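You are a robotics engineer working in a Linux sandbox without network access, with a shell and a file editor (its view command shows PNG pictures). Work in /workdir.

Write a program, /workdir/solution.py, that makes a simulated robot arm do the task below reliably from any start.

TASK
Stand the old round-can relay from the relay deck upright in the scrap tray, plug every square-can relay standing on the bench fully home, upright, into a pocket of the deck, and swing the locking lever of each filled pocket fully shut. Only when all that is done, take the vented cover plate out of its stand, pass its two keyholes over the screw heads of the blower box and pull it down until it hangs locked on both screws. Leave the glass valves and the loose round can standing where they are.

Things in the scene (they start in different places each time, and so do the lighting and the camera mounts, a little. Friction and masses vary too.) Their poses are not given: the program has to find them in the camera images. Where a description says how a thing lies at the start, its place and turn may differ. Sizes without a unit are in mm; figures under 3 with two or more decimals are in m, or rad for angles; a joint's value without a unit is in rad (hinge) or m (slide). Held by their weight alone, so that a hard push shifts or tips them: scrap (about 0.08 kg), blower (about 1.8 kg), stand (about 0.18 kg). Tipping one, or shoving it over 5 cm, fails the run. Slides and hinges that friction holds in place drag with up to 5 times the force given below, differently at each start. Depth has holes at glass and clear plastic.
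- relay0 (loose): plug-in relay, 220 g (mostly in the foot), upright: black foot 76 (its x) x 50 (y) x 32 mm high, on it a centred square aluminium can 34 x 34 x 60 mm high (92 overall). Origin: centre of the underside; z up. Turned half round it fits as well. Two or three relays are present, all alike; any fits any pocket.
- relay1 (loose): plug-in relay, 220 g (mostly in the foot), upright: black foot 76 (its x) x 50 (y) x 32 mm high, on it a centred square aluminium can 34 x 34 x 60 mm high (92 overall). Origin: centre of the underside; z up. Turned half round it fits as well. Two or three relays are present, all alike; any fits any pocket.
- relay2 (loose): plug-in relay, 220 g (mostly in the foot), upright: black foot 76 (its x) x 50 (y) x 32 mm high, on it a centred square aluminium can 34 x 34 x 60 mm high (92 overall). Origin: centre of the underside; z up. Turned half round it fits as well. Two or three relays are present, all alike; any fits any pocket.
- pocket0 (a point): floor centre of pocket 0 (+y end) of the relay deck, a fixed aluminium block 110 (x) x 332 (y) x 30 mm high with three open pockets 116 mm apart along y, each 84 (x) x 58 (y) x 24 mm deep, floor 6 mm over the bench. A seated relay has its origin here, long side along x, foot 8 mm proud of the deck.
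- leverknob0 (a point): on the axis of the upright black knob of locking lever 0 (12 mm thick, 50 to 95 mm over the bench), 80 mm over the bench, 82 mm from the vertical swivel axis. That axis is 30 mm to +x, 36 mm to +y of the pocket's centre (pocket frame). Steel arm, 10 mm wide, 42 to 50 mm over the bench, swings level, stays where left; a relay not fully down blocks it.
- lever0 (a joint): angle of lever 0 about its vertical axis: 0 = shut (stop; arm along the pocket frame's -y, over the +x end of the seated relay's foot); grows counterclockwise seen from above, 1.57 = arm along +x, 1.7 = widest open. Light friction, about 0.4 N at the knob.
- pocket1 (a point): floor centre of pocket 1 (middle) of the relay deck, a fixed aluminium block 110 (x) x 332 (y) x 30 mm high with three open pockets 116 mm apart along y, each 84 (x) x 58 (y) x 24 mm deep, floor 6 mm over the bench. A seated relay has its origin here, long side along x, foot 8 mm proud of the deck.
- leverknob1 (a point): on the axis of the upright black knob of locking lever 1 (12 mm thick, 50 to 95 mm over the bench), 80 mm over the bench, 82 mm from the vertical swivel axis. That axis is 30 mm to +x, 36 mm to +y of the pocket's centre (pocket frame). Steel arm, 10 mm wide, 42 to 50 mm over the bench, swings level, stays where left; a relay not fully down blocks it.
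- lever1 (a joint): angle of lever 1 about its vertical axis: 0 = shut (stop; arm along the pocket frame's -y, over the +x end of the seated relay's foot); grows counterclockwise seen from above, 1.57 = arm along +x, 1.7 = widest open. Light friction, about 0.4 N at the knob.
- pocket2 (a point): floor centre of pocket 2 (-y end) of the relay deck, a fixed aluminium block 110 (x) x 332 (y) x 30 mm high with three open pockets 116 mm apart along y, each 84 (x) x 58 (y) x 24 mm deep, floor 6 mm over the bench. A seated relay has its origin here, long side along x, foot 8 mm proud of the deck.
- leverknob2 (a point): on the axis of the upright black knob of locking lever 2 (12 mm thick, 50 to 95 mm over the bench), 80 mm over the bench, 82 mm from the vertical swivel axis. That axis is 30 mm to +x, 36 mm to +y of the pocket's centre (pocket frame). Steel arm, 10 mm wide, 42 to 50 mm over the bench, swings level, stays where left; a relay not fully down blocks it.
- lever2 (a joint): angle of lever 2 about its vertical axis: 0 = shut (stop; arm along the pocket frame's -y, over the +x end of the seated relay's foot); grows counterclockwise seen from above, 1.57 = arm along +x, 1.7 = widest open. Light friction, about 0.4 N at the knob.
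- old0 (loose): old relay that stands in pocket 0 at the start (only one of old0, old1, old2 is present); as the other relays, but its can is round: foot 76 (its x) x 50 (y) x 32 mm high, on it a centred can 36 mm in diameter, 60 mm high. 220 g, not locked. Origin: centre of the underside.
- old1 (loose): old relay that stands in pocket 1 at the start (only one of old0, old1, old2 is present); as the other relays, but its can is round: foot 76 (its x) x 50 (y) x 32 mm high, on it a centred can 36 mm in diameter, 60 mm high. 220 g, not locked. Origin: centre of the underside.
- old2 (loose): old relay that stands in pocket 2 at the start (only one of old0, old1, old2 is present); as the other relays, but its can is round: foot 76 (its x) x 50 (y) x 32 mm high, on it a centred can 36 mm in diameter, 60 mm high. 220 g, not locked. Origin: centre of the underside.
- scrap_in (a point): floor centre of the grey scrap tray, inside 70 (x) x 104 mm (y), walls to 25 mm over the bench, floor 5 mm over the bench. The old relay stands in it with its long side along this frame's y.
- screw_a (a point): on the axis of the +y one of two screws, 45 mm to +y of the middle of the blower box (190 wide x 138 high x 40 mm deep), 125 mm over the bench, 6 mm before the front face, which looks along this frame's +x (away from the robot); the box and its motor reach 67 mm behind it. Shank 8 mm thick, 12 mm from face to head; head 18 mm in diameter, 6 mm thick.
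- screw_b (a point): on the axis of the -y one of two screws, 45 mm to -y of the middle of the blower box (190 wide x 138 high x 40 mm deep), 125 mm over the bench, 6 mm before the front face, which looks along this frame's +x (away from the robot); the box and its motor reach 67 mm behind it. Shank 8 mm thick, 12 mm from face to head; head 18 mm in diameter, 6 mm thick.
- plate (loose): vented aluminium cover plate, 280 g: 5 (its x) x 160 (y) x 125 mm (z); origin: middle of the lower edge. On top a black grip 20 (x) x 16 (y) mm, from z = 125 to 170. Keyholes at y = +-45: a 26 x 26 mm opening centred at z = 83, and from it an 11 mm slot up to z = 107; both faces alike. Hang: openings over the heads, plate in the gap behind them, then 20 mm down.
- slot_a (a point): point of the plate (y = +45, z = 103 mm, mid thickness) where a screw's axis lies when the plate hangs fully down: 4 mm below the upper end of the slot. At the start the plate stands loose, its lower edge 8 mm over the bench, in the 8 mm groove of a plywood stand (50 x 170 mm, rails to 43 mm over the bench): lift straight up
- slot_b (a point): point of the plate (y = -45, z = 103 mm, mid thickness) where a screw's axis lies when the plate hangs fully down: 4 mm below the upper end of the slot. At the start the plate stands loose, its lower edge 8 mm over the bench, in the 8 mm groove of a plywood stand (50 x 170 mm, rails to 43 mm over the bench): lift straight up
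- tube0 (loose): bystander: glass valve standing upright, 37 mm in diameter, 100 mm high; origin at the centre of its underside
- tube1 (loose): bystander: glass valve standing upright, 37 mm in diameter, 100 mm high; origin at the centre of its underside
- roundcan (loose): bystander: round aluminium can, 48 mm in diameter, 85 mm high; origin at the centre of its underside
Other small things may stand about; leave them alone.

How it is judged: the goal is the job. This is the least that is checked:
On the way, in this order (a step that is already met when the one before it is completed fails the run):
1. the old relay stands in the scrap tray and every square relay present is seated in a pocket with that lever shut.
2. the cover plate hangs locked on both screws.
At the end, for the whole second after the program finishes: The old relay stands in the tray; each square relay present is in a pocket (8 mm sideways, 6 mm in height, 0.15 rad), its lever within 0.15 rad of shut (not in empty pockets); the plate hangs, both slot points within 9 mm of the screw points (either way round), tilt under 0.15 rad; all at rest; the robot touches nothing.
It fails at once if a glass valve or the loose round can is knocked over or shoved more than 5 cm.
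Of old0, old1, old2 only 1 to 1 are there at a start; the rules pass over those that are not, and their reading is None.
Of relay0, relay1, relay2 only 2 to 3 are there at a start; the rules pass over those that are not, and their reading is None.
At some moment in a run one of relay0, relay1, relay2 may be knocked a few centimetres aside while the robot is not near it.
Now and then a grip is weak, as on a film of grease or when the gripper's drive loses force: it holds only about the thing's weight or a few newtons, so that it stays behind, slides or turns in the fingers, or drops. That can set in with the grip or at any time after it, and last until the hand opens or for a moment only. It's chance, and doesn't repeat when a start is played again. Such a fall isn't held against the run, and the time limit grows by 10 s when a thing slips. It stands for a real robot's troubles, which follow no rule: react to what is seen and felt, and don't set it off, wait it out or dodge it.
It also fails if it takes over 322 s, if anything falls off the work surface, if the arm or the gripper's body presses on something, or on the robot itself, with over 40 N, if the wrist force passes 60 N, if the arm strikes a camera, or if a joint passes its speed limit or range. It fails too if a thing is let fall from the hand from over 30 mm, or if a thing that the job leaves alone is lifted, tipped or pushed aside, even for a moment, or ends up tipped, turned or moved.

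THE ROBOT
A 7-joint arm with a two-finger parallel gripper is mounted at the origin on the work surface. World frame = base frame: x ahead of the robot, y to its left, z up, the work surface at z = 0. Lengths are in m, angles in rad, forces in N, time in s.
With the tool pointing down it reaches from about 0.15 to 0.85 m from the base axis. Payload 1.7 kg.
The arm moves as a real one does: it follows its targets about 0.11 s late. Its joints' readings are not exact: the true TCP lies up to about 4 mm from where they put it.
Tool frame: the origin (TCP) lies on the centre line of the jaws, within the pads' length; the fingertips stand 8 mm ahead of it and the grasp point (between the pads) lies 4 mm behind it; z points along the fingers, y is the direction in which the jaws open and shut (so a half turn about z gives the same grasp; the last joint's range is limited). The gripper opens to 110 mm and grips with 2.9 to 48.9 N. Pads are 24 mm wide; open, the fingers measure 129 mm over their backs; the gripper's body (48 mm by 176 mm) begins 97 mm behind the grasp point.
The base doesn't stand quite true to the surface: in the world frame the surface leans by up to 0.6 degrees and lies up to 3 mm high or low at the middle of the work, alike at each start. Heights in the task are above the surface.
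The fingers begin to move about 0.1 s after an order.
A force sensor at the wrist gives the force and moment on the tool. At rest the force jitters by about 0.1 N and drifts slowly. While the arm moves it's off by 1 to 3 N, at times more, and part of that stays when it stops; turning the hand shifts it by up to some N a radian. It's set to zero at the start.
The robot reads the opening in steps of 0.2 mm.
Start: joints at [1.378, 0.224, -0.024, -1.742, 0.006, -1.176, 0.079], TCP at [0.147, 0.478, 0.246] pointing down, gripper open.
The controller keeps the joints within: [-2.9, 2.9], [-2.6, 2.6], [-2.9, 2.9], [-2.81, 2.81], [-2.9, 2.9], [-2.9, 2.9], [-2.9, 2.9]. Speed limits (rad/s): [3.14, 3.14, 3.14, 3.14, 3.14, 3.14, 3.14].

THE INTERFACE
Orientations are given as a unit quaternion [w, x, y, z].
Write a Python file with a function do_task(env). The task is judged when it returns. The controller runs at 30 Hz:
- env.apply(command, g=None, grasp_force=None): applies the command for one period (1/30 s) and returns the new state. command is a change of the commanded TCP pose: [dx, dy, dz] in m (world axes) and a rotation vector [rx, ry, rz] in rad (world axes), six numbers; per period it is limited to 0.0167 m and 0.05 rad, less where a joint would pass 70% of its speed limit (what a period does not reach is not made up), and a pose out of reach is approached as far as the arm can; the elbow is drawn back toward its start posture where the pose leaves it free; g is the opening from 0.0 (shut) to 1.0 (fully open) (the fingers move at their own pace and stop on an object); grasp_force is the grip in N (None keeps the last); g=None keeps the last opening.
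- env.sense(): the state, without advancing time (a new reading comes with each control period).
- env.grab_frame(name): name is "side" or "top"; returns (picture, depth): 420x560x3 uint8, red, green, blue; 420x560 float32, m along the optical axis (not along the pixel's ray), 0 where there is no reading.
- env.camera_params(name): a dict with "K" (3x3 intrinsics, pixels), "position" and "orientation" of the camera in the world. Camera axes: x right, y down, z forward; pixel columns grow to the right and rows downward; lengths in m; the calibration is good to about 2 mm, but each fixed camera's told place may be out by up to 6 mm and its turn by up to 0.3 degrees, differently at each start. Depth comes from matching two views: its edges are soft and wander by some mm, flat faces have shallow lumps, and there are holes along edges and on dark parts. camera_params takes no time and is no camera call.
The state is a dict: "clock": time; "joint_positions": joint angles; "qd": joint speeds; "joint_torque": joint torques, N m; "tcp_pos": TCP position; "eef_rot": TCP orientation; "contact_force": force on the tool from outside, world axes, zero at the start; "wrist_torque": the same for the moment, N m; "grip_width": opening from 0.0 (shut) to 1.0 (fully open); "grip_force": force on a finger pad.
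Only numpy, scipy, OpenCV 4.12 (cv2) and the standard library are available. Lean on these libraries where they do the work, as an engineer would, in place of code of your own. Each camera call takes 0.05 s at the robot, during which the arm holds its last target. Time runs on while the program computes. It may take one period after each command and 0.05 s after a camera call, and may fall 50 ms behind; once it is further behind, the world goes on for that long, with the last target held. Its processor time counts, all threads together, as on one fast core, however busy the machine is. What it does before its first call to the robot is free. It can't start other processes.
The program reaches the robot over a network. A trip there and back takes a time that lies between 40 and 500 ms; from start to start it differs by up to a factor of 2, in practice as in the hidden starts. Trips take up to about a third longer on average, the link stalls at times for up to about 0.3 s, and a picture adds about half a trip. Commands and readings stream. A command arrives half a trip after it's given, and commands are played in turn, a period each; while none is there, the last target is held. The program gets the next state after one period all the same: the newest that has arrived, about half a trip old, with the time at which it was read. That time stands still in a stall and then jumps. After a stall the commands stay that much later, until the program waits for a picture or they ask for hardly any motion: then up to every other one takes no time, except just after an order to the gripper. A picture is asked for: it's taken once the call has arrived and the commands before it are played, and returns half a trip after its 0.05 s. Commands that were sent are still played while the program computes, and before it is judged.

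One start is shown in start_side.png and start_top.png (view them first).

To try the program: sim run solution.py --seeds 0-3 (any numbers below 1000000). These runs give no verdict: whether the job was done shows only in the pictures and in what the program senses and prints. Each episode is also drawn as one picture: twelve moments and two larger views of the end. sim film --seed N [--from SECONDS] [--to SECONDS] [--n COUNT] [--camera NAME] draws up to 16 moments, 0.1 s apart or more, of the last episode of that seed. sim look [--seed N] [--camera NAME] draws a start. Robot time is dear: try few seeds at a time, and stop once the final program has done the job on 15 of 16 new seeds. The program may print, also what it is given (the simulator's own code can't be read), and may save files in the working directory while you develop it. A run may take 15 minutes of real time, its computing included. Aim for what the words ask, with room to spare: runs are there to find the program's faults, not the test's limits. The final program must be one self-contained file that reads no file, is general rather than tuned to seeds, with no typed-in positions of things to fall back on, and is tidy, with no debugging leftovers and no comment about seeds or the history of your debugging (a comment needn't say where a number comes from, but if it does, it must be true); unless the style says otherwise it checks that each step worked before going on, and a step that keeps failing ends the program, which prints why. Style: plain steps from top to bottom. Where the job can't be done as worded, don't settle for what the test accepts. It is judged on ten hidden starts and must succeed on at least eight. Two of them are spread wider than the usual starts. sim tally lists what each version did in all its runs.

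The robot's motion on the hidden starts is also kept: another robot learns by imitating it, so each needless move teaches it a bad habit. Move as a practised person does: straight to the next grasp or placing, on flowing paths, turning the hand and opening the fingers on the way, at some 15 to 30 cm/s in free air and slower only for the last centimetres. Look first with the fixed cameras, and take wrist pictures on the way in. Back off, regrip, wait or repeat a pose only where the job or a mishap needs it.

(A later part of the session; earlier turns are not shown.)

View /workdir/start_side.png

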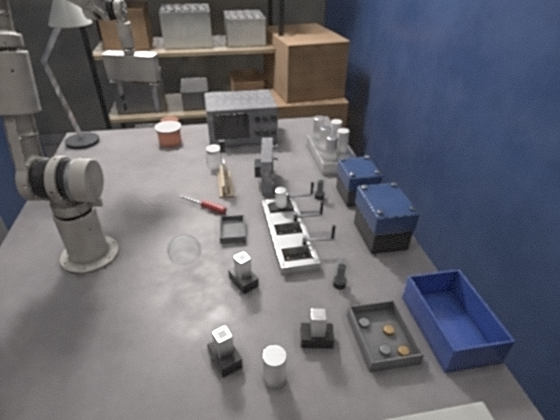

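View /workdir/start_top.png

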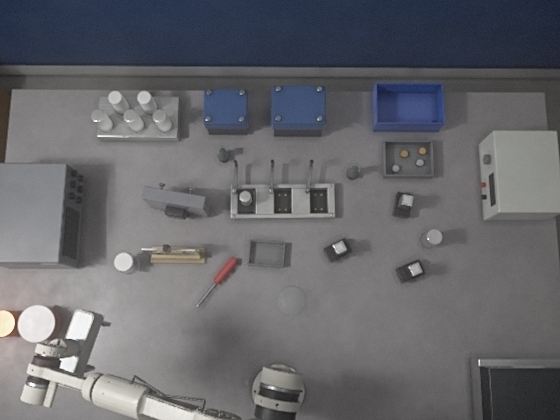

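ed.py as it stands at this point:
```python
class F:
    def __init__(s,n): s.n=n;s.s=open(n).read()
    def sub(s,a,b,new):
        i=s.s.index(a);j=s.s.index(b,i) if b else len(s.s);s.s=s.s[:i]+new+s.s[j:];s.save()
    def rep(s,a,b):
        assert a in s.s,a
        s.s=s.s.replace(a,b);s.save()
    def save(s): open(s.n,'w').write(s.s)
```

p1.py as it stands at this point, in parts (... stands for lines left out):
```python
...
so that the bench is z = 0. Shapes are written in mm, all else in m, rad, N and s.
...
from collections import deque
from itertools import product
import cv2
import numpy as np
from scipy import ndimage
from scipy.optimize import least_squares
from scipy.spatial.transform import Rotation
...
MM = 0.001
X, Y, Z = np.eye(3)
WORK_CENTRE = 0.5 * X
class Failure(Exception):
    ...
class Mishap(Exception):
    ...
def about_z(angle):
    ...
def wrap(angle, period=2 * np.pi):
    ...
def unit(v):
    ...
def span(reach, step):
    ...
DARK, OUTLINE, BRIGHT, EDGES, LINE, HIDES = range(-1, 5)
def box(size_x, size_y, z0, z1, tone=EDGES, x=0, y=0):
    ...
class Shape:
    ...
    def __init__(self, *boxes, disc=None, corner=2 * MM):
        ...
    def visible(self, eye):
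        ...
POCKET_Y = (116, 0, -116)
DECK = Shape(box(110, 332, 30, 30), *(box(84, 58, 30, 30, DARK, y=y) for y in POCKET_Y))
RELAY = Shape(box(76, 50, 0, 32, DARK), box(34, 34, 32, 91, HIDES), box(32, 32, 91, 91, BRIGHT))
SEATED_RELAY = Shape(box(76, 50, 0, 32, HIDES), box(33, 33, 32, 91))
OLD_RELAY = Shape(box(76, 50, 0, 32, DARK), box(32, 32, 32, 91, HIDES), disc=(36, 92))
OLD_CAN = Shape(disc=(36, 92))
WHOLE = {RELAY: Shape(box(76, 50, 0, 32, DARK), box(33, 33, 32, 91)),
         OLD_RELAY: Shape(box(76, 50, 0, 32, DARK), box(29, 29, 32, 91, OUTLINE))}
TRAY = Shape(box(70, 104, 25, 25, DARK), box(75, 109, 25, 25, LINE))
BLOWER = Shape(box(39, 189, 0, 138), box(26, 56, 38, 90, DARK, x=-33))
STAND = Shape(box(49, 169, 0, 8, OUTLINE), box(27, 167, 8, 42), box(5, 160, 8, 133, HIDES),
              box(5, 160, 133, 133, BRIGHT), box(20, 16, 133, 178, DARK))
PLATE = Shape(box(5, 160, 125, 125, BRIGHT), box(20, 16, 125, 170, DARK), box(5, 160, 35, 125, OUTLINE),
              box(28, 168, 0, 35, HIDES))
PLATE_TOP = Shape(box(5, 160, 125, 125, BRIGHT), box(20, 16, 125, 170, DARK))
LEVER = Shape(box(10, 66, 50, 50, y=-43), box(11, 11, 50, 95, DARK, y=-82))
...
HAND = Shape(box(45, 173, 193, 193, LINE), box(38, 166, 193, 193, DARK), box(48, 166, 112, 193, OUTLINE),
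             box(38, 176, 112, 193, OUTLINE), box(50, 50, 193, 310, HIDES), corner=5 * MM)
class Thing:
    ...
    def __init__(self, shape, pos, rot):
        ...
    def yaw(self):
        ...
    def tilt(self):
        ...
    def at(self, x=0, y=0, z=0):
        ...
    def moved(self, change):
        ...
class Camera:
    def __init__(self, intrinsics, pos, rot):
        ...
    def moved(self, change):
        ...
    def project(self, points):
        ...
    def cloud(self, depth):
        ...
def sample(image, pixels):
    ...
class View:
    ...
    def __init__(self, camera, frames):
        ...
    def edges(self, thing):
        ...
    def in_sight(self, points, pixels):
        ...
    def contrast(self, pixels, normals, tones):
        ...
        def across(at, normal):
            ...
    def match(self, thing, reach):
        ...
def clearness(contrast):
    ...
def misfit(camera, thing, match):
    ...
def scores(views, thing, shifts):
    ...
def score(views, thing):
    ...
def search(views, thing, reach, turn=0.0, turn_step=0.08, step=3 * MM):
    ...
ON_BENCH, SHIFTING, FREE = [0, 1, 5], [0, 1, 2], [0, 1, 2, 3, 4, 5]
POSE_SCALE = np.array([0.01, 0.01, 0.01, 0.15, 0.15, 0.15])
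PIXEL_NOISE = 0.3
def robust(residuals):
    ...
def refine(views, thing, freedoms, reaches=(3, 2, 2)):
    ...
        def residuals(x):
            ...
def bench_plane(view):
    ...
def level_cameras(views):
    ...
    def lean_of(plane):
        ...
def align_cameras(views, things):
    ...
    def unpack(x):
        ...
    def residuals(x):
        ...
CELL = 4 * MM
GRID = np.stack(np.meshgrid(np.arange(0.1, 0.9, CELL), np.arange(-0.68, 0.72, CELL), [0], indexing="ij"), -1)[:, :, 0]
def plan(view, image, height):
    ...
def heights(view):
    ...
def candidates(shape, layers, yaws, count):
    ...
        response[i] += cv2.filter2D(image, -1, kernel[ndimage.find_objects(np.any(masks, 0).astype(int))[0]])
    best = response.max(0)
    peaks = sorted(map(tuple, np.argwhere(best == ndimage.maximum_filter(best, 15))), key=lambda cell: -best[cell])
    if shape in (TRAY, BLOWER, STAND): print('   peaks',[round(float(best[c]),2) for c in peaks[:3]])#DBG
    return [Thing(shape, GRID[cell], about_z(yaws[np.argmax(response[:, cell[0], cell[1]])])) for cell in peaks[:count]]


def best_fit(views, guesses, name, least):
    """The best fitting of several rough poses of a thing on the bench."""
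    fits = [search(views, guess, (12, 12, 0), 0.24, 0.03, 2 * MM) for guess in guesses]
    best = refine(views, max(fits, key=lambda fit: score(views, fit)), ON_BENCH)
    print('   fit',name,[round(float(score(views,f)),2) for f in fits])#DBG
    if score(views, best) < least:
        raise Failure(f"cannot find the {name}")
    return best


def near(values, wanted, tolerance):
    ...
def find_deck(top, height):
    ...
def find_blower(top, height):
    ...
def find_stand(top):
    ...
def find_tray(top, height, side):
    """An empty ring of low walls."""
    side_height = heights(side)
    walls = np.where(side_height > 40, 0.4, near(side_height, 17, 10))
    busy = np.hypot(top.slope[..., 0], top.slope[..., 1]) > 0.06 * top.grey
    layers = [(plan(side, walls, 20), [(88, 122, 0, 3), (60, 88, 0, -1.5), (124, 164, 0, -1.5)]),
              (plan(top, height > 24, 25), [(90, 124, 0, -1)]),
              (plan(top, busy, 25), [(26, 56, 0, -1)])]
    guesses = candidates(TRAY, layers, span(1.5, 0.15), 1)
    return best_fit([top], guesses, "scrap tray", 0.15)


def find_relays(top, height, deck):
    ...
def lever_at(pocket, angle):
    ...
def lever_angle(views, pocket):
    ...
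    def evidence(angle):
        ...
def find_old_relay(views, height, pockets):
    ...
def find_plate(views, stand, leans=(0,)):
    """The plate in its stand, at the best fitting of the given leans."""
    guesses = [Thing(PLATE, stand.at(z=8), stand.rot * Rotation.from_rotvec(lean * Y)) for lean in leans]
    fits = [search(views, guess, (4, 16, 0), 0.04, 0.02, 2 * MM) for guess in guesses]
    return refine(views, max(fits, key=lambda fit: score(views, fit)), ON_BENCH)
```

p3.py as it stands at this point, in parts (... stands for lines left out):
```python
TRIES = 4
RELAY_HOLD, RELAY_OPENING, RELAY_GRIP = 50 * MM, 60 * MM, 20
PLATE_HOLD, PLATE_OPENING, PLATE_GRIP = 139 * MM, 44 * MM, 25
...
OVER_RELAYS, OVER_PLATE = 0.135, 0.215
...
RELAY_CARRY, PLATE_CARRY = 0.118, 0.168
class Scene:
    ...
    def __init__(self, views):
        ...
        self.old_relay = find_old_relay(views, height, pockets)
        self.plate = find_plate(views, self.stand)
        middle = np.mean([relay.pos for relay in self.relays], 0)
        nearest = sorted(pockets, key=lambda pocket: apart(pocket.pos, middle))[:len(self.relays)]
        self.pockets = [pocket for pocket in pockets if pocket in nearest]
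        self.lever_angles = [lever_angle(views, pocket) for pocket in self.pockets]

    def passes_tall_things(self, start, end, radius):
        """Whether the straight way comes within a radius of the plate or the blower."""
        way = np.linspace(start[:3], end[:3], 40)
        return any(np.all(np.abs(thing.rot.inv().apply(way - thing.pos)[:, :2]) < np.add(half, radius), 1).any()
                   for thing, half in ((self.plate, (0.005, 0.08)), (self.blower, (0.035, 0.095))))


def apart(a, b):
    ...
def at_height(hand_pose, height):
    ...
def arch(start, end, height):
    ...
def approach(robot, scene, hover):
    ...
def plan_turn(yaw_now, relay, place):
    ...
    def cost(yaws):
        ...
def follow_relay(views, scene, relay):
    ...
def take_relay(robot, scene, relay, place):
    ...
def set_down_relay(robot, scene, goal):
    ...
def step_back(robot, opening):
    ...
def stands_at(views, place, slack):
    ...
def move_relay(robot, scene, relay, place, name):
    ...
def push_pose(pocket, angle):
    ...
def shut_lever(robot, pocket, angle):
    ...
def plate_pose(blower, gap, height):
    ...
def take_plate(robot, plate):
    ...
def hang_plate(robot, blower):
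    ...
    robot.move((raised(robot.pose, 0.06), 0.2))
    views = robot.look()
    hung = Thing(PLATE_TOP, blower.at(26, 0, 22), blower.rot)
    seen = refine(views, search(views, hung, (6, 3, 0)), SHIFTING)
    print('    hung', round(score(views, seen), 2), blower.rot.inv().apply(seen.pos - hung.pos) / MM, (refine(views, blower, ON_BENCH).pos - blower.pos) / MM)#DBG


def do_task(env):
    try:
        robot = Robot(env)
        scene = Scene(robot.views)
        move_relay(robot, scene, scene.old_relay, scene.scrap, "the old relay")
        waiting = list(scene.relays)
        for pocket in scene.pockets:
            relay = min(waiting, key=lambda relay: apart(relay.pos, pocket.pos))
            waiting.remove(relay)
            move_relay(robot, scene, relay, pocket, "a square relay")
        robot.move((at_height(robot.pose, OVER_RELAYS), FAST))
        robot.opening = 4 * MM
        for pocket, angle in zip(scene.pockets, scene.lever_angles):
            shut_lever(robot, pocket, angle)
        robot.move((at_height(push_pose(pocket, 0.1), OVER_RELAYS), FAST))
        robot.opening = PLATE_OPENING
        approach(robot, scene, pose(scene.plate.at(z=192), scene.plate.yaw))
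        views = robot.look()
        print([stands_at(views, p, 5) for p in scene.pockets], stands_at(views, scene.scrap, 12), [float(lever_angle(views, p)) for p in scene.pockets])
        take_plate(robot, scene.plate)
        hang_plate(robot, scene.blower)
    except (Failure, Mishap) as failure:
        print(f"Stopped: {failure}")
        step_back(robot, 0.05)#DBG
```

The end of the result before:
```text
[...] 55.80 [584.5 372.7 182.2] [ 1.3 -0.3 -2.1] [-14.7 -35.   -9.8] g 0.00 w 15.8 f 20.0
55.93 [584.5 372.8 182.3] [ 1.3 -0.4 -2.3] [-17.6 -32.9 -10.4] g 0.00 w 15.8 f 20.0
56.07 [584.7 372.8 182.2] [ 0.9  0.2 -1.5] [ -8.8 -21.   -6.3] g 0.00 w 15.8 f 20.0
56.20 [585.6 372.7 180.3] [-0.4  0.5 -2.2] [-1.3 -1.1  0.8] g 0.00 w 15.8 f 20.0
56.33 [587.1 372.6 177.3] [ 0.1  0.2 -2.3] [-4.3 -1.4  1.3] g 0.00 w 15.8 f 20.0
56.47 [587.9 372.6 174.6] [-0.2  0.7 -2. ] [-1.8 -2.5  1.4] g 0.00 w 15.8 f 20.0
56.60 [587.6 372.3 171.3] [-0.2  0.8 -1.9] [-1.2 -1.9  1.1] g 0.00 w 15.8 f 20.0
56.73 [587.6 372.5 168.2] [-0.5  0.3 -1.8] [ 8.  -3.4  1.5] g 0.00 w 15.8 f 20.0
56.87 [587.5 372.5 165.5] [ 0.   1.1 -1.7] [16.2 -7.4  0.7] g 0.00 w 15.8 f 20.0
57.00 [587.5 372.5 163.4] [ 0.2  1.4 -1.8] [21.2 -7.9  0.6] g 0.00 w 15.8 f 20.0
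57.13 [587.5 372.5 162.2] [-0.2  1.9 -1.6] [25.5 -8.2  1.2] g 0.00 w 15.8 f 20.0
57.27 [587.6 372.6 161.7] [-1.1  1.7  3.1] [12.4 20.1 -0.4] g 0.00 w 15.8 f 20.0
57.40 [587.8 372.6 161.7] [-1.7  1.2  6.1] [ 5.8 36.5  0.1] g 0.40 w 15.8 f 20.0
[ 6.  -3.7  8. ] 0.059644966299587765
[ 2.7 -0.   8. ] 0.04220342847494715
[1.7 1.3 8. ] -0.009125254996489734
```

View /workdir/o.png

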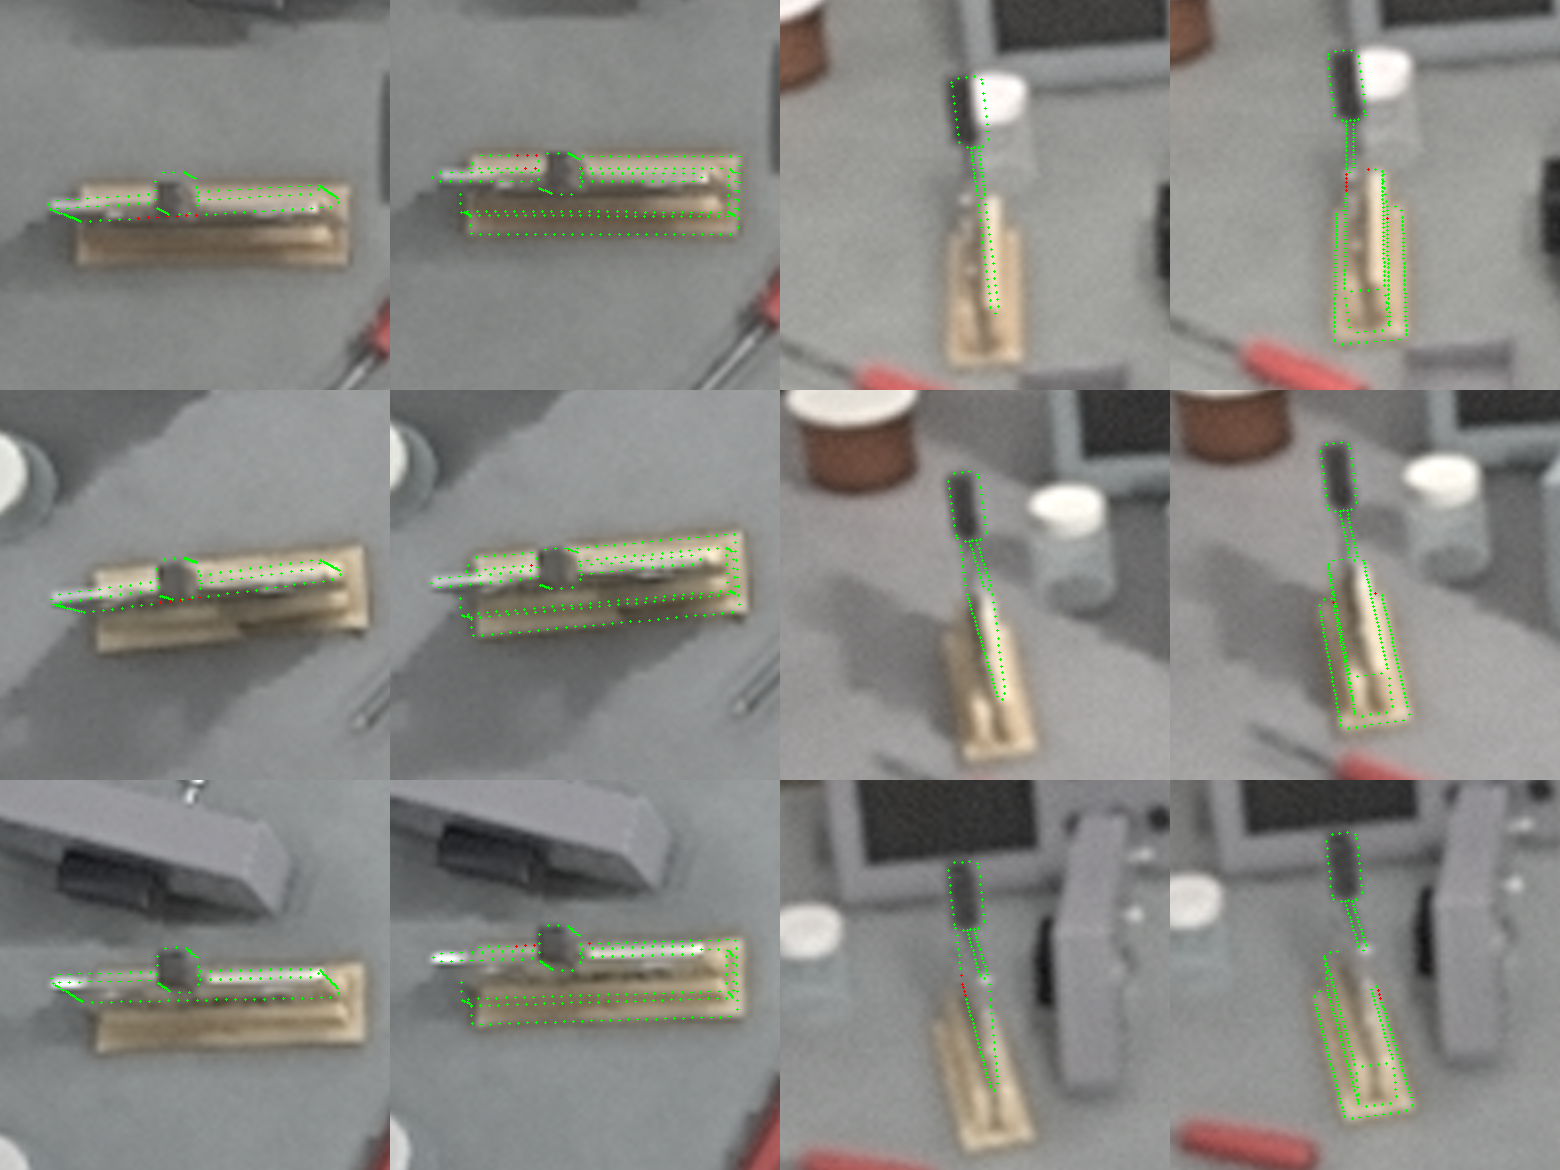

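```bash
cd /workdir; export OMP_NUM_THREADS=1; python3 - <<'E'
from ed import F
f=F('p1.py')
f.rep("(4, 16, 0), 0.04, 0.02, 2 * MM)","(0, 16, 0), step=MM)")
f.rep("    return refine(views, max(fits, key=lambda fit: score(views, fit)), ON_BENCH)\n","    return max(fits, key=lambda fit: score(views, fit))\n")
f.rep("The plate in its stand, at","The plate along the groove of its stand, at")
f.sub("def best_fit","def near(",'''def locate(view, shape, layers, yaws, name, least):
    """A thing on the bench: found by its template, then placed by its edges."""
    guess, = candidates(shape, layers, yaws, 1)
    thing = refine([view], search([view], guess, (12, 12, 0), 0.24, 0.03, 2 * MM), ON_BENCH)
    if score([view], thing) < least:
        raise Failure(f"cannot find the {name}")
    return thing


''')
import re
f.s=re.sub(r'best_fit\(\[top\], candidates\((\w+), layers, (span\([^)]*\)), 1\)',r'locate(top, \1, layers, \2',f.s)
f.rep('''    guesses = candidates(TRAY, layers, span(1.5, 0.15), 1)
    return best_fit([top], guesses,''','''    return locate(top, TRAY, layers, span(1.5, 0.15),''')
f=F('p3.py')
f.rep("\n\n    def other_relays",'''
        tall = top.camera.cloud(top.depth)[(height > 60) & (height < 120) & (top.depth > 0)]
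        self.bystanders = tall[np.all([apart(tall, relay.pos) > 0.04 for relay in (self.old_relay, *self.relays)], 0)]

    def other_relays''')
f.rep("    def passes_tall",'''    def crowds_fingers(self, grasp):
        fingers = [hand_at(grasp).at(y=side * (RELAY_OPENING / MM / 2 + 5)) for side in (-1, 1)]
        return any(np.sum(apart(self.bystanders, finger) < 0.015) > 8 for finger in fingers)

    def passes_tall''')
f.rep("at(z=170), 0.04)\n","at(z=170), 0.04) + 4 * scene.crowds_fingers(grasp)\n")
f.rep('''def do_task(env):
    try:
        robot = Robot(env)
        scene = Scene(robot.views)
''','''def survey(env):
    for _ in range(3):
        robot = Robot(env)
        try:
            return robot, Scene(robot.views)
        except Failure as failure:
            print(f"Trouble with the first look: {failure}")
    raise Failure("the scene could not be made out")


def do_task(env):
    try:
        robot, scene = survey(env)
''')
E
cat > mk.sh <<'E'
cat p1.py p2.py p3.py | grep -v '#DBG' > solution.py
E
sh mk.sh; wc solution.py; awk 'length>120{print FILENAME":"NR": "length}' solution.py; sed -n '/-- the robot/,$p' solution.py
```

```text
 1172  6759 55689 solution.py
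solution.py:218: 124
solution.py:921: 121
solution.py:960: 122
solution.py:1063: 122
solution.py:1100: 124
# ---------------------------------------------------------------- the robot

PERIOD = 1 / 30
FULL_OPENING, FINGERTIP = 110 * MM, 8 * MM
FAST, BRISK, SLOW, GENTLE, CREEP = 0.27, 0.12, 0.035, 0.022, 0.009
TURN_SPEED = 1.2
BLEND_PERIODS = 5
SENSOR_HEIGHT = 0.2
FLIP = Rotation.from_rotvec(np.pi * X)


def pose(pos, yaw, pitch=0.0, roll=0.0):
    """A pose of the hand; without pitch and roll it points straight down."""
    return np.array([*pos, yaw, pitch, roll])


def raised(hand_pose, height):
    return hand_pose + height * np.eye(6)[2]


def hand_at(hand_pose):
    return Thing(HAND, hand_pose[:3], Rotation.from_euler("ZYX", hand_pose[3:]))


def tip_force(wrench):
    """The force near the fingertips; its level part comes from the wrist moment, which is steadier."""
    return np.array([-wrench[4] / SENSOR_HEIGHT, wrench[3] / SENSOR_HEIGHT, wrench[2]])


class HandOffset:
    """Where the cameras see the hand, less where the joints put it: a Kalman filter on an affine field."""

    def __init__(self):
        self.mean = np.zeros(12)
        self.covariance = np.diag(np.r_[0.008, 0.008, 0.003, np.full(9, 0.004)] ** 2)

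    @staticmethod
    def terms(pos):
        return np.kron(np.r_[1, pos - WORK_CENTRE], np.eye(3))

    def at(self, pos):
        return self.terms(pos) @ self.mean

    def spread(self, pos):
        return self.terms(pos) @ self.covariance @ self.terms(pos).T

    def add(self, pos, offset, covariance):
        """Take in a sighting; one far from what was expected counts for less."""
        terms, surprise = self.terms(pos), offset - self.at(pos)
        covariance = covariance * max(surprise @ np.linalg.solve(self.spread(pos) + covariance, surprise) / 6, 1) ** 2
        gain = self.covariance @ terms.T @ np.linalg.inv(self.spread(pos) + covariance)
        self.mean += gain @ surprise
        self.covariance -= gain @ terms @ self.covariance


def find_hand(views, expected, spread):
    """The hand near its expected pose, whose position has the covariance `spread`."""
    hand = refine(views, search(views, expected, 2 + 2 * np.sqrt(np.diag(spread)) / MM, step=2.5 * MM), SHIFTING)
    # Along the side camera's line of sight only the top view's faint edges tell, so that line is scanned finely.
    shifts = span(0.02, 0.5 * MM)[:, None] * unit(hand.at(z=170) - views[1].camera.pos)
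    errors = hand.pos + shifts - expected.pos
    unlikely = np.sum(errors @ np.linalg.inv(spread + np.eye(3) * MM ** 2) * errors, 1)
    best = shifts[np.argmax(scores(views[:1], hand, shifts) - 0.012 * unlikely)]
    return refine(views, Thing(HAND, hand.pos + best, hand.rot), SHIFTING, reaches=(1.5, 1.5))


def position_covariance(views, thing):
    """How well the matched edges fix a thing's position."""
    information = np.eye(3) / 0.02 ** 2
    for view in views:
        match = view.match(thing, 2)
        here = misfit(view.camera, thing, match)
        slopes = np.array([misfit(view.camera, Thing(thing.shape, thing.pos + MM * axis, thing.rot), match) - here
                           for axis in (X, Y, Z)]) / MM
        information += slopes @ slopes.T / 0.7 ** 2
    return np.linalg.inv(information) + np.eye(3) * (0.5 * MM) ** 2


class Robot:
    """The arm, the gripper and the cameras, all in the bench frame."""

    def __init__(self, env):
        self.env, self.state = env, env.sense()
        self.views = []
        for name in ("top", "side"):
            told = env.camera_params(name)
            camera = Camera(np.array(told["K"]), np.array(told["position"]),
                            Rotation.from_quat(told["orientation"], scalar_first=True))
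            self.views.append(View(camera, [env.grab_frame(name) for _ in range(2)]))
        self.lean = level_cameras(self.views)
        self.offset = HandOffset()
        self.target = self.reading()
        self.opening, self.next_opening, self.grip = FULL_OPENING, None, None
        self.held_width, self.taken_at = None, None
        self.wrenches, self.free_wrench, self.stale_periods = deque(maxlen=12), np.zeros(6), 0

    def reading(self):
        """The hand's pose by the joint readings alone."""
        rot = self.lean.inv() * Rotation.from_quat(self.state["eef_rot"], scalar_first=True) * FLIP
        return pose(self.lean.inv().apply(self.state["tcp_pos"]), *rot.as_euler("ZYX"))

    def corrected(self, hand_pose, sign=1):
        return hand_pose + sign * pose(self.offset.at(hand_pose[:3]), 0)

    @property
    def pose(self):
        return self.corrected(self.reading())

    @property
    def width(self):
        return self.state["grip_width"] * FULL_OPENING

    def command(self, target):
        """One control period. A pending next_opening takes effect once the fingertips are over the cans."""
        if self.next_opening is not None and target[2] > 0.11:
            self.opening, self.next_opening = self.next_opening, None
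        turn = hand_at(target).rot * hand_at(self.target).rot.inv()
        change = self.lean.apply([target[:3] - self.target[:3], turn.as_rotvec()]).ravel()
        clock = self.state["clock"]
        self.state = self.env.apply(change, g=self.opening / FULL_OPENING, grasp_force=self.grip)
        self.target = target
        self.stale_periods = self.stale_periods + 1 if self.state["clock"] == clock else 0
        self.wrenches.append(np.r_[self.state["contact_force"], self.state["wrist_torque"]])
        if self.held_width:
            self.check_grip()

    def check_grip(self):
        """Notice a lost thing, and put back one whose grip goes slack as it is lifted."""
        if self.width < 0.6 * self.held_width:
            self.held_width = None
            raise Mishap("it slipped out of the fingers")
        if self.taken_at is None or self.target[2] > self.taken_at[2] + 0.03:
            self.taken_at = None
        elif self.state["grip_force"] < 0.5 * self.grip:
            self.held_width = None
            self.move((self.corrected(self.taken_at), SLOW))
            raise Mishap("the grip went slack")

    def hold(self, periods):
        for _ in range(periods):
            self.command(self.target)

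    def path(self, legs):
        """A target for each period along legs of (pose, speed), with the corners rounded."""
        corners = np.array([self.target] + [self.corrected(goal, -1) for goal, _ in legs])
        steps = np.diff(corners, axis=0)
        durations = np.maximum(np.linalg.norm(steps[:, :3], axis=1) / [speed for _, speed in legs],
                               np.linalg.norm(steps[:, 3:], axis=1) / TURN_SPEED)
        arrivals = np.r_[0, np.cumsum(durations + 1e-6)]
        times = PERIOD * np.arange(1 - BLEND_PERIODS, np.ceil(arrivals[-1] / PERIOD) + BLEND_PERIODS + 1)
        path = np.column_stack([np.interp(times, arrivals, values) for values in corners.T])
        window = np.sqrt(np.hanning(2 * BLEND_PERIODS + 3)[1:-1])
        return ndimage.convolve1d(path, window / window.sum(), axis=0, mode="nearest")

    def move(self, *legs):
        for target in self.path(legs):
            self.command(target)

    def feel(self, *legs, last, against, limit):
        """Move, and on the last stretch stop if the force along `against` rises by `limit`.

        Returns the hand's pose at the contact, or None if there was none.
        """
        path = self.path(legs)
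        first = np.flatnonzero(np.linalg.norm((path - path[-1])[:, :3], axis=1) > last).max(initial=-1) + 1
        for target in path[:first]:
            self.command(target)
        self.free_wrench = np.median(self.wrenches, 0)
        for target in [*path[first:], *[path[-1]] * 4]:
            self.command(target)
            while self.stale_periods > 2:
                self.hold(1)
            if tip_force(self.wrenches[-1] - self.free_wrench) @ against > limit:
                contact = self.pose
                self.command(self.reading())
                return contact
        return None

    def contact_wrench(self):
        """Force and moment at the peak of the downward contact that feel() just reported."""
        self.hold(4)
        return max(self.wrenches, key=lambda wrench: wrench[2]) - self.free_wrench

    def close(self, width, force):
        """Close the fingers on a thing of known width."""
        self.opening, self.grip = 0.0, force
        for _ in range(36):
            before = self.width
            self.hold(1)
            stopped = self.state["grip_force"] > 0.8 * force and before - self.width < 0.5 * MM
            if stopped and -2.5 * MM < self.width - width < 8 * MM:
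                self.held_width, self.taken_at = width, self.target
                return
        raise Mishap(f"the fingers closed to {self.width / MM:.0f} mm with {self.state['grip_force']:.0f} N")

    def open(self, opening):
        self.opening, self.held_width = opening, None
        for _ in range(36):
            self.hold(1)
            if self.width > opening - 14 * MM:
                return
        raise Failure("the fingers do not open")

    def look(self):
        """Take new pictures, locate the hand in them, and go on from where the arm has really got to."""
        self.hold(4)
        self.views = [View(view.camera, [self.env.grab_frame(name)]) for view, name in zip(self.views, ("top", "side"))]
        for _ in range(15):
            self.hold(1)
            if not self.stale_periods and np.abs(self.state["qd"]).max() < 0.03:
                break
        reading = self.reading()
        hand = find_hand(self.views, hand_at(self.pose), self.offset.spread(reading[:3]))
        if score(self.views, hand) > 0.35:
            self.offset.add(reading[:3], hand.pos - reading[:3], position_covariance(self.views, hand))
        if np.linalg.norm((reading - self.target) * [1, 1, 1, 0.1, 0.1, 0.1]) > 2.5 * MM:
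            self.target = reading
        return self.views


# ---------------------------------------------------------------- the job

TRIES = 5
RELAY_HOLD, RELAY_OPENING, RELAY_GRIP = 50 * MM, 60 * MM, 16
PLATE_HOLD, PLATE_OPENING, PLATE_GRIP = 139 * MM, 44 * MM, 20
# Heights of the TCP at which the empty hand clears the relays, and at which it clears the plate.
OVER_RELAYS, OVER_PLATE = 0.135, 0.215
# Heights of the underside of a carried relay, of the carried plate and of the hung plate.
RELAY_CARRY, PLATE_CARRY, HUNG_HEIGHT = 0.118, 0.168, 0.022


class Scene:
    """Everything the job needs, as found in the first pictures."""

    def __init__(self, views):
        top, side = self.first_views = views
        height = heights(top)
        deck = find_deck(top, height)
        things = [deck, find_blower(top, height), find_stand(top), *find_relays(top, height, deck)]
        align_cameras(views, things)
        self.deck, self.blower, self.stand, *relays = (
            refine(views, search(views, thing, (10, 10, 0), 0.06, 0.03, 2 * MM), ON_BENCH) for thing in things)
        self.relays = [relay for relay in relays if score(views, relay) > 0.52]
        if len(self.relays) not in (2, 3):
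            raise Failure(f"found {len(self.relays)} square relays on the bench")
        tray = find_tray(top, height, side)
        self.scrap = Thing(OLD_CAN, tray.at(z=5), tray.rot * about_z(np.pi / 2))
        pockets = [Thing(SEATED_RELAY, self.deck.at(0, y, 6), self.deck.rot) for y in POCKET_Y]
        self.old_relay = find_old_relay(views, height, pockets)
        self.plate = find_plate(views, self.stand)
        middle = np.mean([relay.pos for relay in self.relays], 0)
        nearest = sorted(pockets, key=lambda pocket: apart(pocket.pos, middle))[:len(self.relays)]
        self.pockets = [pocket for pocket in pockets if pocket in nearest]
        self.lever_angles = [lever_angle(views, pocket) for pocket in self.pockets]
        tall = top.camera.cloud(top.depth)[(height > 60) & (height < 120) & (top.depth > 0)]
        self.bystanders = tall[np.all([apart(tall, relay.pos) > 0.04 for relay in (self.old_relay, *self.relays)], 0)]

    def other_relays(self, relay):
        return [other for other in (self.old_relay, *self.relays) if other is not relay]

    def crowds_fingers(self, grasp):
        fingers = [hand_at(grasp).at(y=side * (RELAY_OPENING / MM / 2 + 5)) for side in (-1, 1)]
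        return any(np.sum(apart(self.bystanders, finger) < 0.015) > 8 for finger in fingers)

    def passes_tall_things(self, start, end, radius):
        """Whether the straight way comes within a radius of the plate or the blower."""
        way = np.linspace(start[:3], end[:3], 40)
        return any(np.all(np.abs(thing.local(way)[:, :2]) < np.add(half, radius), 1).any()
                   for thing, half in ((self.plate, (0.005, 0.08)), (self.blower, (0.035, 0.095))))


def at_height(hand_pose, height):
    return raised(hand_pose, height - hand_pose[2])


def arch(start, end, height):
    """Legs that rise over the start, if it is lower, and cross to over the end with the hand upright midway."""
    up, over = at_height(start, max(height, start[2])), at_height(end, height)
    return [(up, FAST), ((up + over) / 2 * [1, 1, 1, 1, 0, 0], FAST), (over, FAST)]


def approach(robot, scene, hover):
    """Bring the empty hand to a pose just over a thing."""
    start = robot.pose
    height = OVER_PLATE if scene.passes_tall_things(start, hover, 0.05) else OVER_RELAYS
    robot.move(*arch(start, hover, max(height, hover[2])), (hover, FAST))


def step_back(robot):
    """Clear the cameras' view of where the hand is, and look."""
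    start = robot.pose
    away = np.arctan2(start[1], start[0])
    away -= 0.9 * np.sign(away + 0.15)
    clear = pose([0.33 * np.cos(away), 0.33 * np.sin(away), OVER_PLATE + 0.03], np.clip(start[3], away - 2, away + 2))
    robot.move(*arch(start, clear, clear[2]))
    return robot.look()


def strain(hand_pose):
    """How far a pose lies beyond what is safe for the wrist, which flips if the hand lines up with the forearm."""
    bearing = np.arctan2(hand_pose[1], hand_pose[0])
    hand = hand_at(hand_pose)
    away, sideways, _ = (about_z(-bearing) * hand.rot).apply(Z)
    return max(abs(hand_pose[3] - bearing) - 2.2, hand.tilt - 0.95, -away - 0.15 - 0.35 * abs(sideways), 0)


def plan_grip(robot, scene, relay, place):
    """Hand poses that take a relay by two faces of its can and put it at a place, with the least turning.

    The jaws close along a slight lean, which squares the relay up. One on its side is gripped at a slant,
    which shares the quarter turn between the two poses.
    """
    options = []
    for quarter, half, share in product(range(4), range(2), np.linspace(0, 1, 11) if relay.tilt > 0.6 else [0]):
        faces = about_z(quarter * np.pi / 2)
        across, jaw_slope, upward = (relay.rot * faces).as_matrix()[2]
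        slant = share * np.arctan2(across, upward)
        hold, grip = RELAY_HOLD / MM + 20 * min(abs(slant), 0.8), faces * Rotation.from_rotvec(slant * Y)
        grasp = pose(relay.at(z=hold), *(relay.rot * grip).as_euler("ZYX"))
        goal = pose(place.at(z=hold), *(place.rot * about_z(half * np.pi) * grip).as_euler("ZYX"))
        cost = abs(grasp[3] - robot.pose[3]) + abs(goal[3] - grasp[3]) + 0.3 * abs(goal[3])
        cost += sum(300 * strain(end) + 3 * hand_at(end).tilt ** 2 for end in (grasp, goal))
        cost += abs(jaw_slope) * (8 if relay.tilt > 0.6 else -5)
        cost += 8 * scene.passes_tall_things(goal, hand_at(goal).at(z=170), 0.04) + 4 * scene.crowds_fingers(grasp)
        options.append((cost, grasp, goal))
    return min(options, key=lambda option: option[0])[1:]


def swung_round(relay):
    """A relay that lies with its can toward the robot, turned on the spot to lie crosswise."""
    axis, middle = relay.rot.apply(Z), relay.at(z=40)
    heading = wrap(np.arctan2(axis[1], axis[0]) - np.arctan2(middle[1], middle[0]))
    turn = about_z(np.sign(heading) * 1.4 - heading)
    return Thing(relay.shape, middle + turn.apply(relay.pos - middle), turn * relay.rot)


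def drawn_back(hand_pose, distance):
    return pose(hand_at(hand_pose).at(z=distance / MM), *hand_pose[3:])


def take_relay(robot, scene, relay, place):
    """Grip a relay by its can. Returns the hand pose that stands it at the place."""
    robot.opening = RELAY_OPENING
    grasp, goal = plan_grip(robot, scene, relay, place)
    approach(robot, scene, drawn_back(grasp, 0.067))
    views = robot.look()
    if relay.shape is RELAY and relay.pos[2] < 4 * MM and relay.tilt < 0.1:
        seen = find_moved_relay(views, relay, scene.other_relays(relay))
        if seen is None:
            raise Mishap("it is no longer where it stood")
        relay.pos, relay.rot = seen.pos, seen.rot
        grasp, goal = plan_grip(robot, scene, relay, place)
    reach_for(robot, grasp, 0.06)
    robot.close(35 * MM, RELAY_GRIP)
    return goal


def reach_for(robot, grasp, depth):
    """Slide the open fingers over a thing, slowly if it is not upright."""
    speed = BRISK if hand_at(grasp).tilt < 0.02 else SLOW
    if robot.feel((drawn_back(grasp, depth), BRISK), (grasp, speed), last=depth, against=Z, limit=7) is not None:
        raise Mishap("the fingers met something on the way down")


def set_down_relay(robot, scene, place, goal):
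    """Carry the held relay over, lower it until it meets the floor, and let go."""
    start = robot.pose
    carry = goal[2] + (0.2 if scene.passes_tall_things(start, goal, 0.05) else RELAY_CARRY)
    # An open lever's arm can overhang the pocket's +y corner, so the foot passes it from the -y side.
    aside = goal - pose(scene.deck.rot.apply(5 * MM * Y), 0)
    legs = [(raised(start, 0.035), BRISK), *arch(start, aside, max(carry, start[2] + 0.07)), (raised(aside, 0.07), FAST)]
    if max(hand_at(start).tilt, hand_at(goal).tilt) > 0.1:
        robot.move(*legs)
        robot.look()
        legs = legs[-1:]
    legs += [(raised(aside, 0.044), BRISK), (raised(goal, 0.032), BRISK)]
    for attempt in range(3):
        contact = robot.feel(*legs, (raised(goal, 0.003), SLOW), (raised(goal, -0.005), CREEP),
                             last=0.07, against=Z, limit=4.5)
        short = np.inf if contact is None else contact[2] - goal[2]
        nudge = rim_nudge(robot, place) if 15 * MM < short < np.inf and attempt < 2 else None
        if nudge is None:
            break
        goal = goal + pose(nudge, 0)
        robot.move((raised(contact, 0.006), SLOW), (at_height(goal, contact[2] + 0.006), SLOW))
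        legs = []
    robot.open(RELAY_OPENING)
    if short > 3.5 * MM:
        raise Mishap("it was not felt to reach the floor")


def rim_nudge(robot, place):
    """The shift that frees a foot caught on a rim, or None if the wrist moment shows that it stands flat."""
    wrench = robot.contact_wrench()
    borne_at = (SENSOR_HEIGHT * tip_force(wrench) - (SENSOR_HEIGHT + RELAY_HOLD) * wrench[:3]) / wrench[2]
    toward_edge = place.rot.inv().apply(borne_at)[:2] / [38 * MM, 25 * MM]
    axis = np.argmax(np.abs(toward_edge))
    if abs(toward_edge[axis]) < 0.4:
        return None
    away = -np.sign(toward_edge[axis]) * place.rot.apply(np.eye(3)[axis])
    # Across the jaws the catch also swings the foot toward the rim, so the shift is longer that way.
    return away * MM * (5 + 4 * abs(away @ hand_at(robot.pose).rot.apply(X)))


def lid_is_low(robot, relay, place):
    """Press on a relay's lid with the shut fingers. Returns whether the relay stands on the floor of the place."""
    touching = pose([*relay.pos[:2], place.at(z=92)[2] + FINGERTIP], robot.pose[3])
    robot.opening = 4 * MM
    robot.move((at_height(touching, OVER_RELAYS + 0.01), BRISK))
    contact = robot.feel((raised(touching, 0.02), SLOW), (raised(touching, -0.005), CREEP), last=0.05, against=Z, limit=4)
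    robot.move((at_height(touching, OVER_RELAYS), BRISK))
    return contact is not None and contact[2] < touching[2] + 3 * MM


def find_relay_again(robot, scene, relay, place):
    """After a mishap, update the relay's pose. Returns True if it has ended up in its place."""
    robot.open(RELAY_OPENING)
    lost_at = robot.pose
    robot.move((at_height(lost_at, max(lost_at[2], OVER_RELAYS + 0.01)), BRISK))
    views = robot.look()
    if apart(lost_at, place.pos) < 0.08:
        placed = can_at(views, place)
        if placed and lid_is_low(robot, placed, place):
            return True
    seen = refine(views, search(views, relay, (6, 6, 0), 0.16), ON_BENCH)
    if relay.tilt > 0.1 or score(views, seen) < 0.42 or not is_solid(views, seen.at(z=90)):
        seen = find_fallen_relay(step_back(robot), scene.first_views, relay, scene.other_relays(relay), lost_at)
    relay.pos, relay.rot = seen.pos, seen.rot
    return False


def move_relay(robot, scene, relay, place, name):
    for _ in range(TRIES):
        try:
            within_reach = relay.tilt < 0.8 or max(map(strain, plan_grip(robot, scene, relay, place))) < 0.03
            next_place = place if within_reach else swung_round(relay)
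            goal = take_relay(robot, scene, relay, next_place)
            set_down_relay(robot, scene, next_place, goal)
            if within_reach:
                break
        except Mishap as mishap:
            print(f"Trouble with {name}: {mishap}")
        if find_relay_again(robot, scene, relay, place):
            break
    else:
        raise Failure(f"{name} could not be put in its place")
    relay.pos, relay.rot = place.pos, place.rot


def push_pose(pocket, angle):
    """The nearly shut fingers, edge on, touching the back of a lever's knob."""
    facing = pocket.yaw + 0.35 + 0.55 * angle
    return pose(lever_at(pocket, angle).at(0, -82, 72) + about_z(facing).apply(18 * MM * X), facing)


def shut_levers(robot, levers):
    """Sweep each knob of (pocket, angle) to its stop. From +y to -y, each sweep ends beside the next knob."""
    robot.next_opening = 4 * MM
    for number, (pocket, angle) in enumerate(levers):
        behind = push_pose(pocket, angle + 0.25)
        way_in = [] if number else arch(robot.pose, behind, max(robot.pose[2], OVER_RELAYS))
        sweep = [(push_pose(pocket, between), BRISK) for between in np.linspace(angle, 0.16, 10)]
        contact = robot.feel(*way_in, (behind, FAST), *sweep, (push_pose(pocket, 0.02), SLOW),
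                             (push_pose(pocket, -0.09), CREEP), last=0.05, against=pocket.rot.apply(X), limit=3.5)
        if contact is None or apart(contact, push_pose(pocket, 0)) > 7 * MM:
            print("Trouble with a lever: its stop was not felt where it should be")


def deck_is_stocked(views, scene):
    return all(can_at(views, place) for place in (scene.scrap, *scene.pockets))


def lock_relays(robot, scene):
    """Shut the levers, and check the whole deck from over the plate, where the hand goes next."""
    levers = list(zip(scene.pockets, scene.lever_angles))
    for _ in range(TRIES):
        shut_levers(robot, levers)
        robot.next_opening = PLATE_OPENING
        off_knob = push_pose(levers[-1][0], 0.08)
        robot.move((off_knob, BRISK), (at_height(off_knob, OVER_RELAYS), FAST), *way_to_plate(off_knob, scene.plate))
        views = robot.look()
        if not deck_is_stocked(views, scene):
            views = step_back(robot)
            if not deck_is_stocked(views, scene):
                raise Failure("a relay is not where it was put")
        levers = [(pocket, angle) for pocket in scene.pockets if (angle := lever_angle(views, pocket)) > 0.1]
        if not levers:
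            return
    raise Failure("a lever does not shut")


def way_to_plate(start, plate):
    """Legs that climb on the way and end just over the plate's grip."""
    hover = pose(plate.at(z=192), plate.yaw)
    crest = hover + (start - hover) * min(0.13 / max(apart(start, hover), MM), 1)
    return [(at_height(crest, OVER_PLATE - 0.01), FAST), (hover, FAST)]


def take_plate(robot, plate):
    legs = way_to_plate(robot.pose, plate)
    if apart(robot.pose, legs[-1][0]) > 0.01:
        robot.move(*legs)
    reach_for(robot, pose(plate.at(z=PLATE_HOLD / MM), *plate.rot.as_euler("ZYX")), 0.05)
    robot.close(16 * MM, PLATE_GRIP)


def pass_over_screws(robot, blower):
    """Carry the plate over the blower and pass its keyholes over the heads. Returns the hand's pose."""
    def holding(gap, height):
        return pose(blower.at(20 + gap, sideways, height) + hold * Z, blower.yaw)

    start, outward, hold, sideways = robot.pose, blower.rot.apply(X), PLATE_HOLD, 0
    robot.move((drawn_back(start, 0.04), BRISK), *arch(start, holding(36, 0), PLATE_CARRY + hold), (holding(29, 42), 0.2))
    robot.look()
    for _ in range(TRIES):
        contact = robot.feel((holding(25, 42), SLOW), (holding(5, 42), GENTLE), last=0.022, against=outward, limit=1.2)
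        gap = 5 if contact is None else (contact[:3] - blower.at(20)) @ outward / MM + 3
        if gap < 15:
            return holding(gap, 42)
        # Touching the bench shows how far the plate has slid in the fingers; if it has not, it is off sideways.
        print("Trouble with the plate: it met the screw heads")
        robot.move((holding(29, 42), SLOW))
        contact = robot.feel((holding(29, 4), GENTLE), (holding(29, -8), CREEP), last=0.06, against=Z, limit=3.5)
        if contact is None:
            raise Failure("the bench was not felt under the plate")
        if abs(contact[2] - hold) < 2.5 * MM:
            sideways = -4 if sideways > 0 else 4
        hold = contact[2]
        robot.move((holding(29, 42), BRISK))
    raise Failure("the keyholes do not pass over the screw heads")


def pull_plate_down(robot, blower, entered):
    """Lower the plate 20 mm. Returns whether the ends of its slots were felt on the screws."""
    along = blower.rot.apply(Y)
    for _ in range(3):
        contact = robot.feel((raised(entered, -0.002), SLOW), (raised(entered, -0.018), GENTLE),
                             (raised(entered, -0.027), CREEP), last=0.024, against=Z, limit=4)
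        if contact is None or contact[2] < entered[2] - 16 * MM:
            return contact is not None
        # The shanks have met the corners of the slots, which push the plate toward the slots' middle.
        push = tip_force(robot.contact_wrench()) @ along
        entered = entered + pose(2 * MM * np.sign(push) * along, 0)
    return False


def make_sure_of_plate(robot, blower, plate):
    """Touch the top edge of a plate that is on the screws, and pull it down if it is high."""
    touching = pose([*plate.pos[:2], HUNG_HEIGHT + 125 * MM + FINGERTIP], blower.yaw)
    contact = robot.feel((raised(touching, 0.06), BRISK), (raised(touching, 0.02), SLOW), (raised(touching, -0.005), CREEP),
                         last=0.06, against=Z, limit=3)
    if contact is None:
        raise Failure("the plate is not felt on the screws")
    if contact[2] < touching[2] + 3 * MM:
        return True
    robot.move((raised(contact, PLATE_HOLD - 125 * MM - FINGERTIP), SLOW))
    robot.close(16 * MM, PLATE_GRIP)
    return pull_plate_down(robot, blower, pose(blower.at(26, 0, 42) + PLATE_HOLD * Z, blower.yaw))


def find_hung_plate(views, blower):
    """The plate if it shows on the screws, else None."""
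    hung = Thing(HUNG_PLATE, blower.at(26) + HUNG_HEIGHT * Z, blower.rot)
    seen = refine(views, search(views, hung, (4, 2, 10), step=2 * MM), [0, 2])
    there = apart(seen.pos, hung.pos) < 8 * MM and score(views, seen) > 0.35 and is_solid(views, seen.at(z=160))
    return seen if there else None


def hang_plate(robot, scene):
    plate, blower, hung, locked = scene.plate, scene.blower, None, False
    for _ in range(TRIES):
        try:
            if hung:
                locked = make_sure_of_plate(robot, blower, hung)
            else:
                take_plate(robot, plate)
                locked = pull_plate_down(robot, blower, pass_over_screws(robot, blower))
        except Mishap as mishap:
            print(f"Trouble with the plate: {mishap}")
        robot.open(PLATE_OPENING)
        robot.move((at_height(robot.pose, max(robot.pose[2], OVER_PLATE + 0.01)), 0.2))
        views = robot.look()
        hung = find_hung_plate(views, blower)
        if not hung:
            plate = find_plate(views, scene.stand, span(0.08, 0.04))
            if is_solid(views, plate.at(z=150)):
                continue
            hung = find_hung_plate(step_back(robot), blower)
        if not hung:
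            raise Failure("the plate is neither on the screws nor in its stand")
        if locked:
            return
    raise Failure("the plate could not be hung")


def survey(env):
    for _ in range(3):
        robot = Robot(env)
        try:
            return robot, Scene(robot.views)
        except Failure as failure:
            print(f"Trouble with the first look: {failure}")
    raise Failure("the scene could not be made out")


def do_task(env):
    try:
        robot, scene = survey(env)

        move_relay(robot, scene, scene.old_relay, scene.scrap, "the old relay")

        waiting = list(scene.relays)
        for pocket in scene.pockets:
            relay = min(waiting, key=lambda relay: apart(relay.pos, robot.pose))
            waiting.remove(relay)
            move_relay(robot, scene, relay, pocket, "a square relay")

        lock_relays(robot, scene)
        hang_plate(robot, scene)
        print(f"Done: the old relay is in the tray, {len(scene.relays)} relays are locked and the plate hangs.")
    except Failure as failure:
        print(f"Stopped: {failure}")
```

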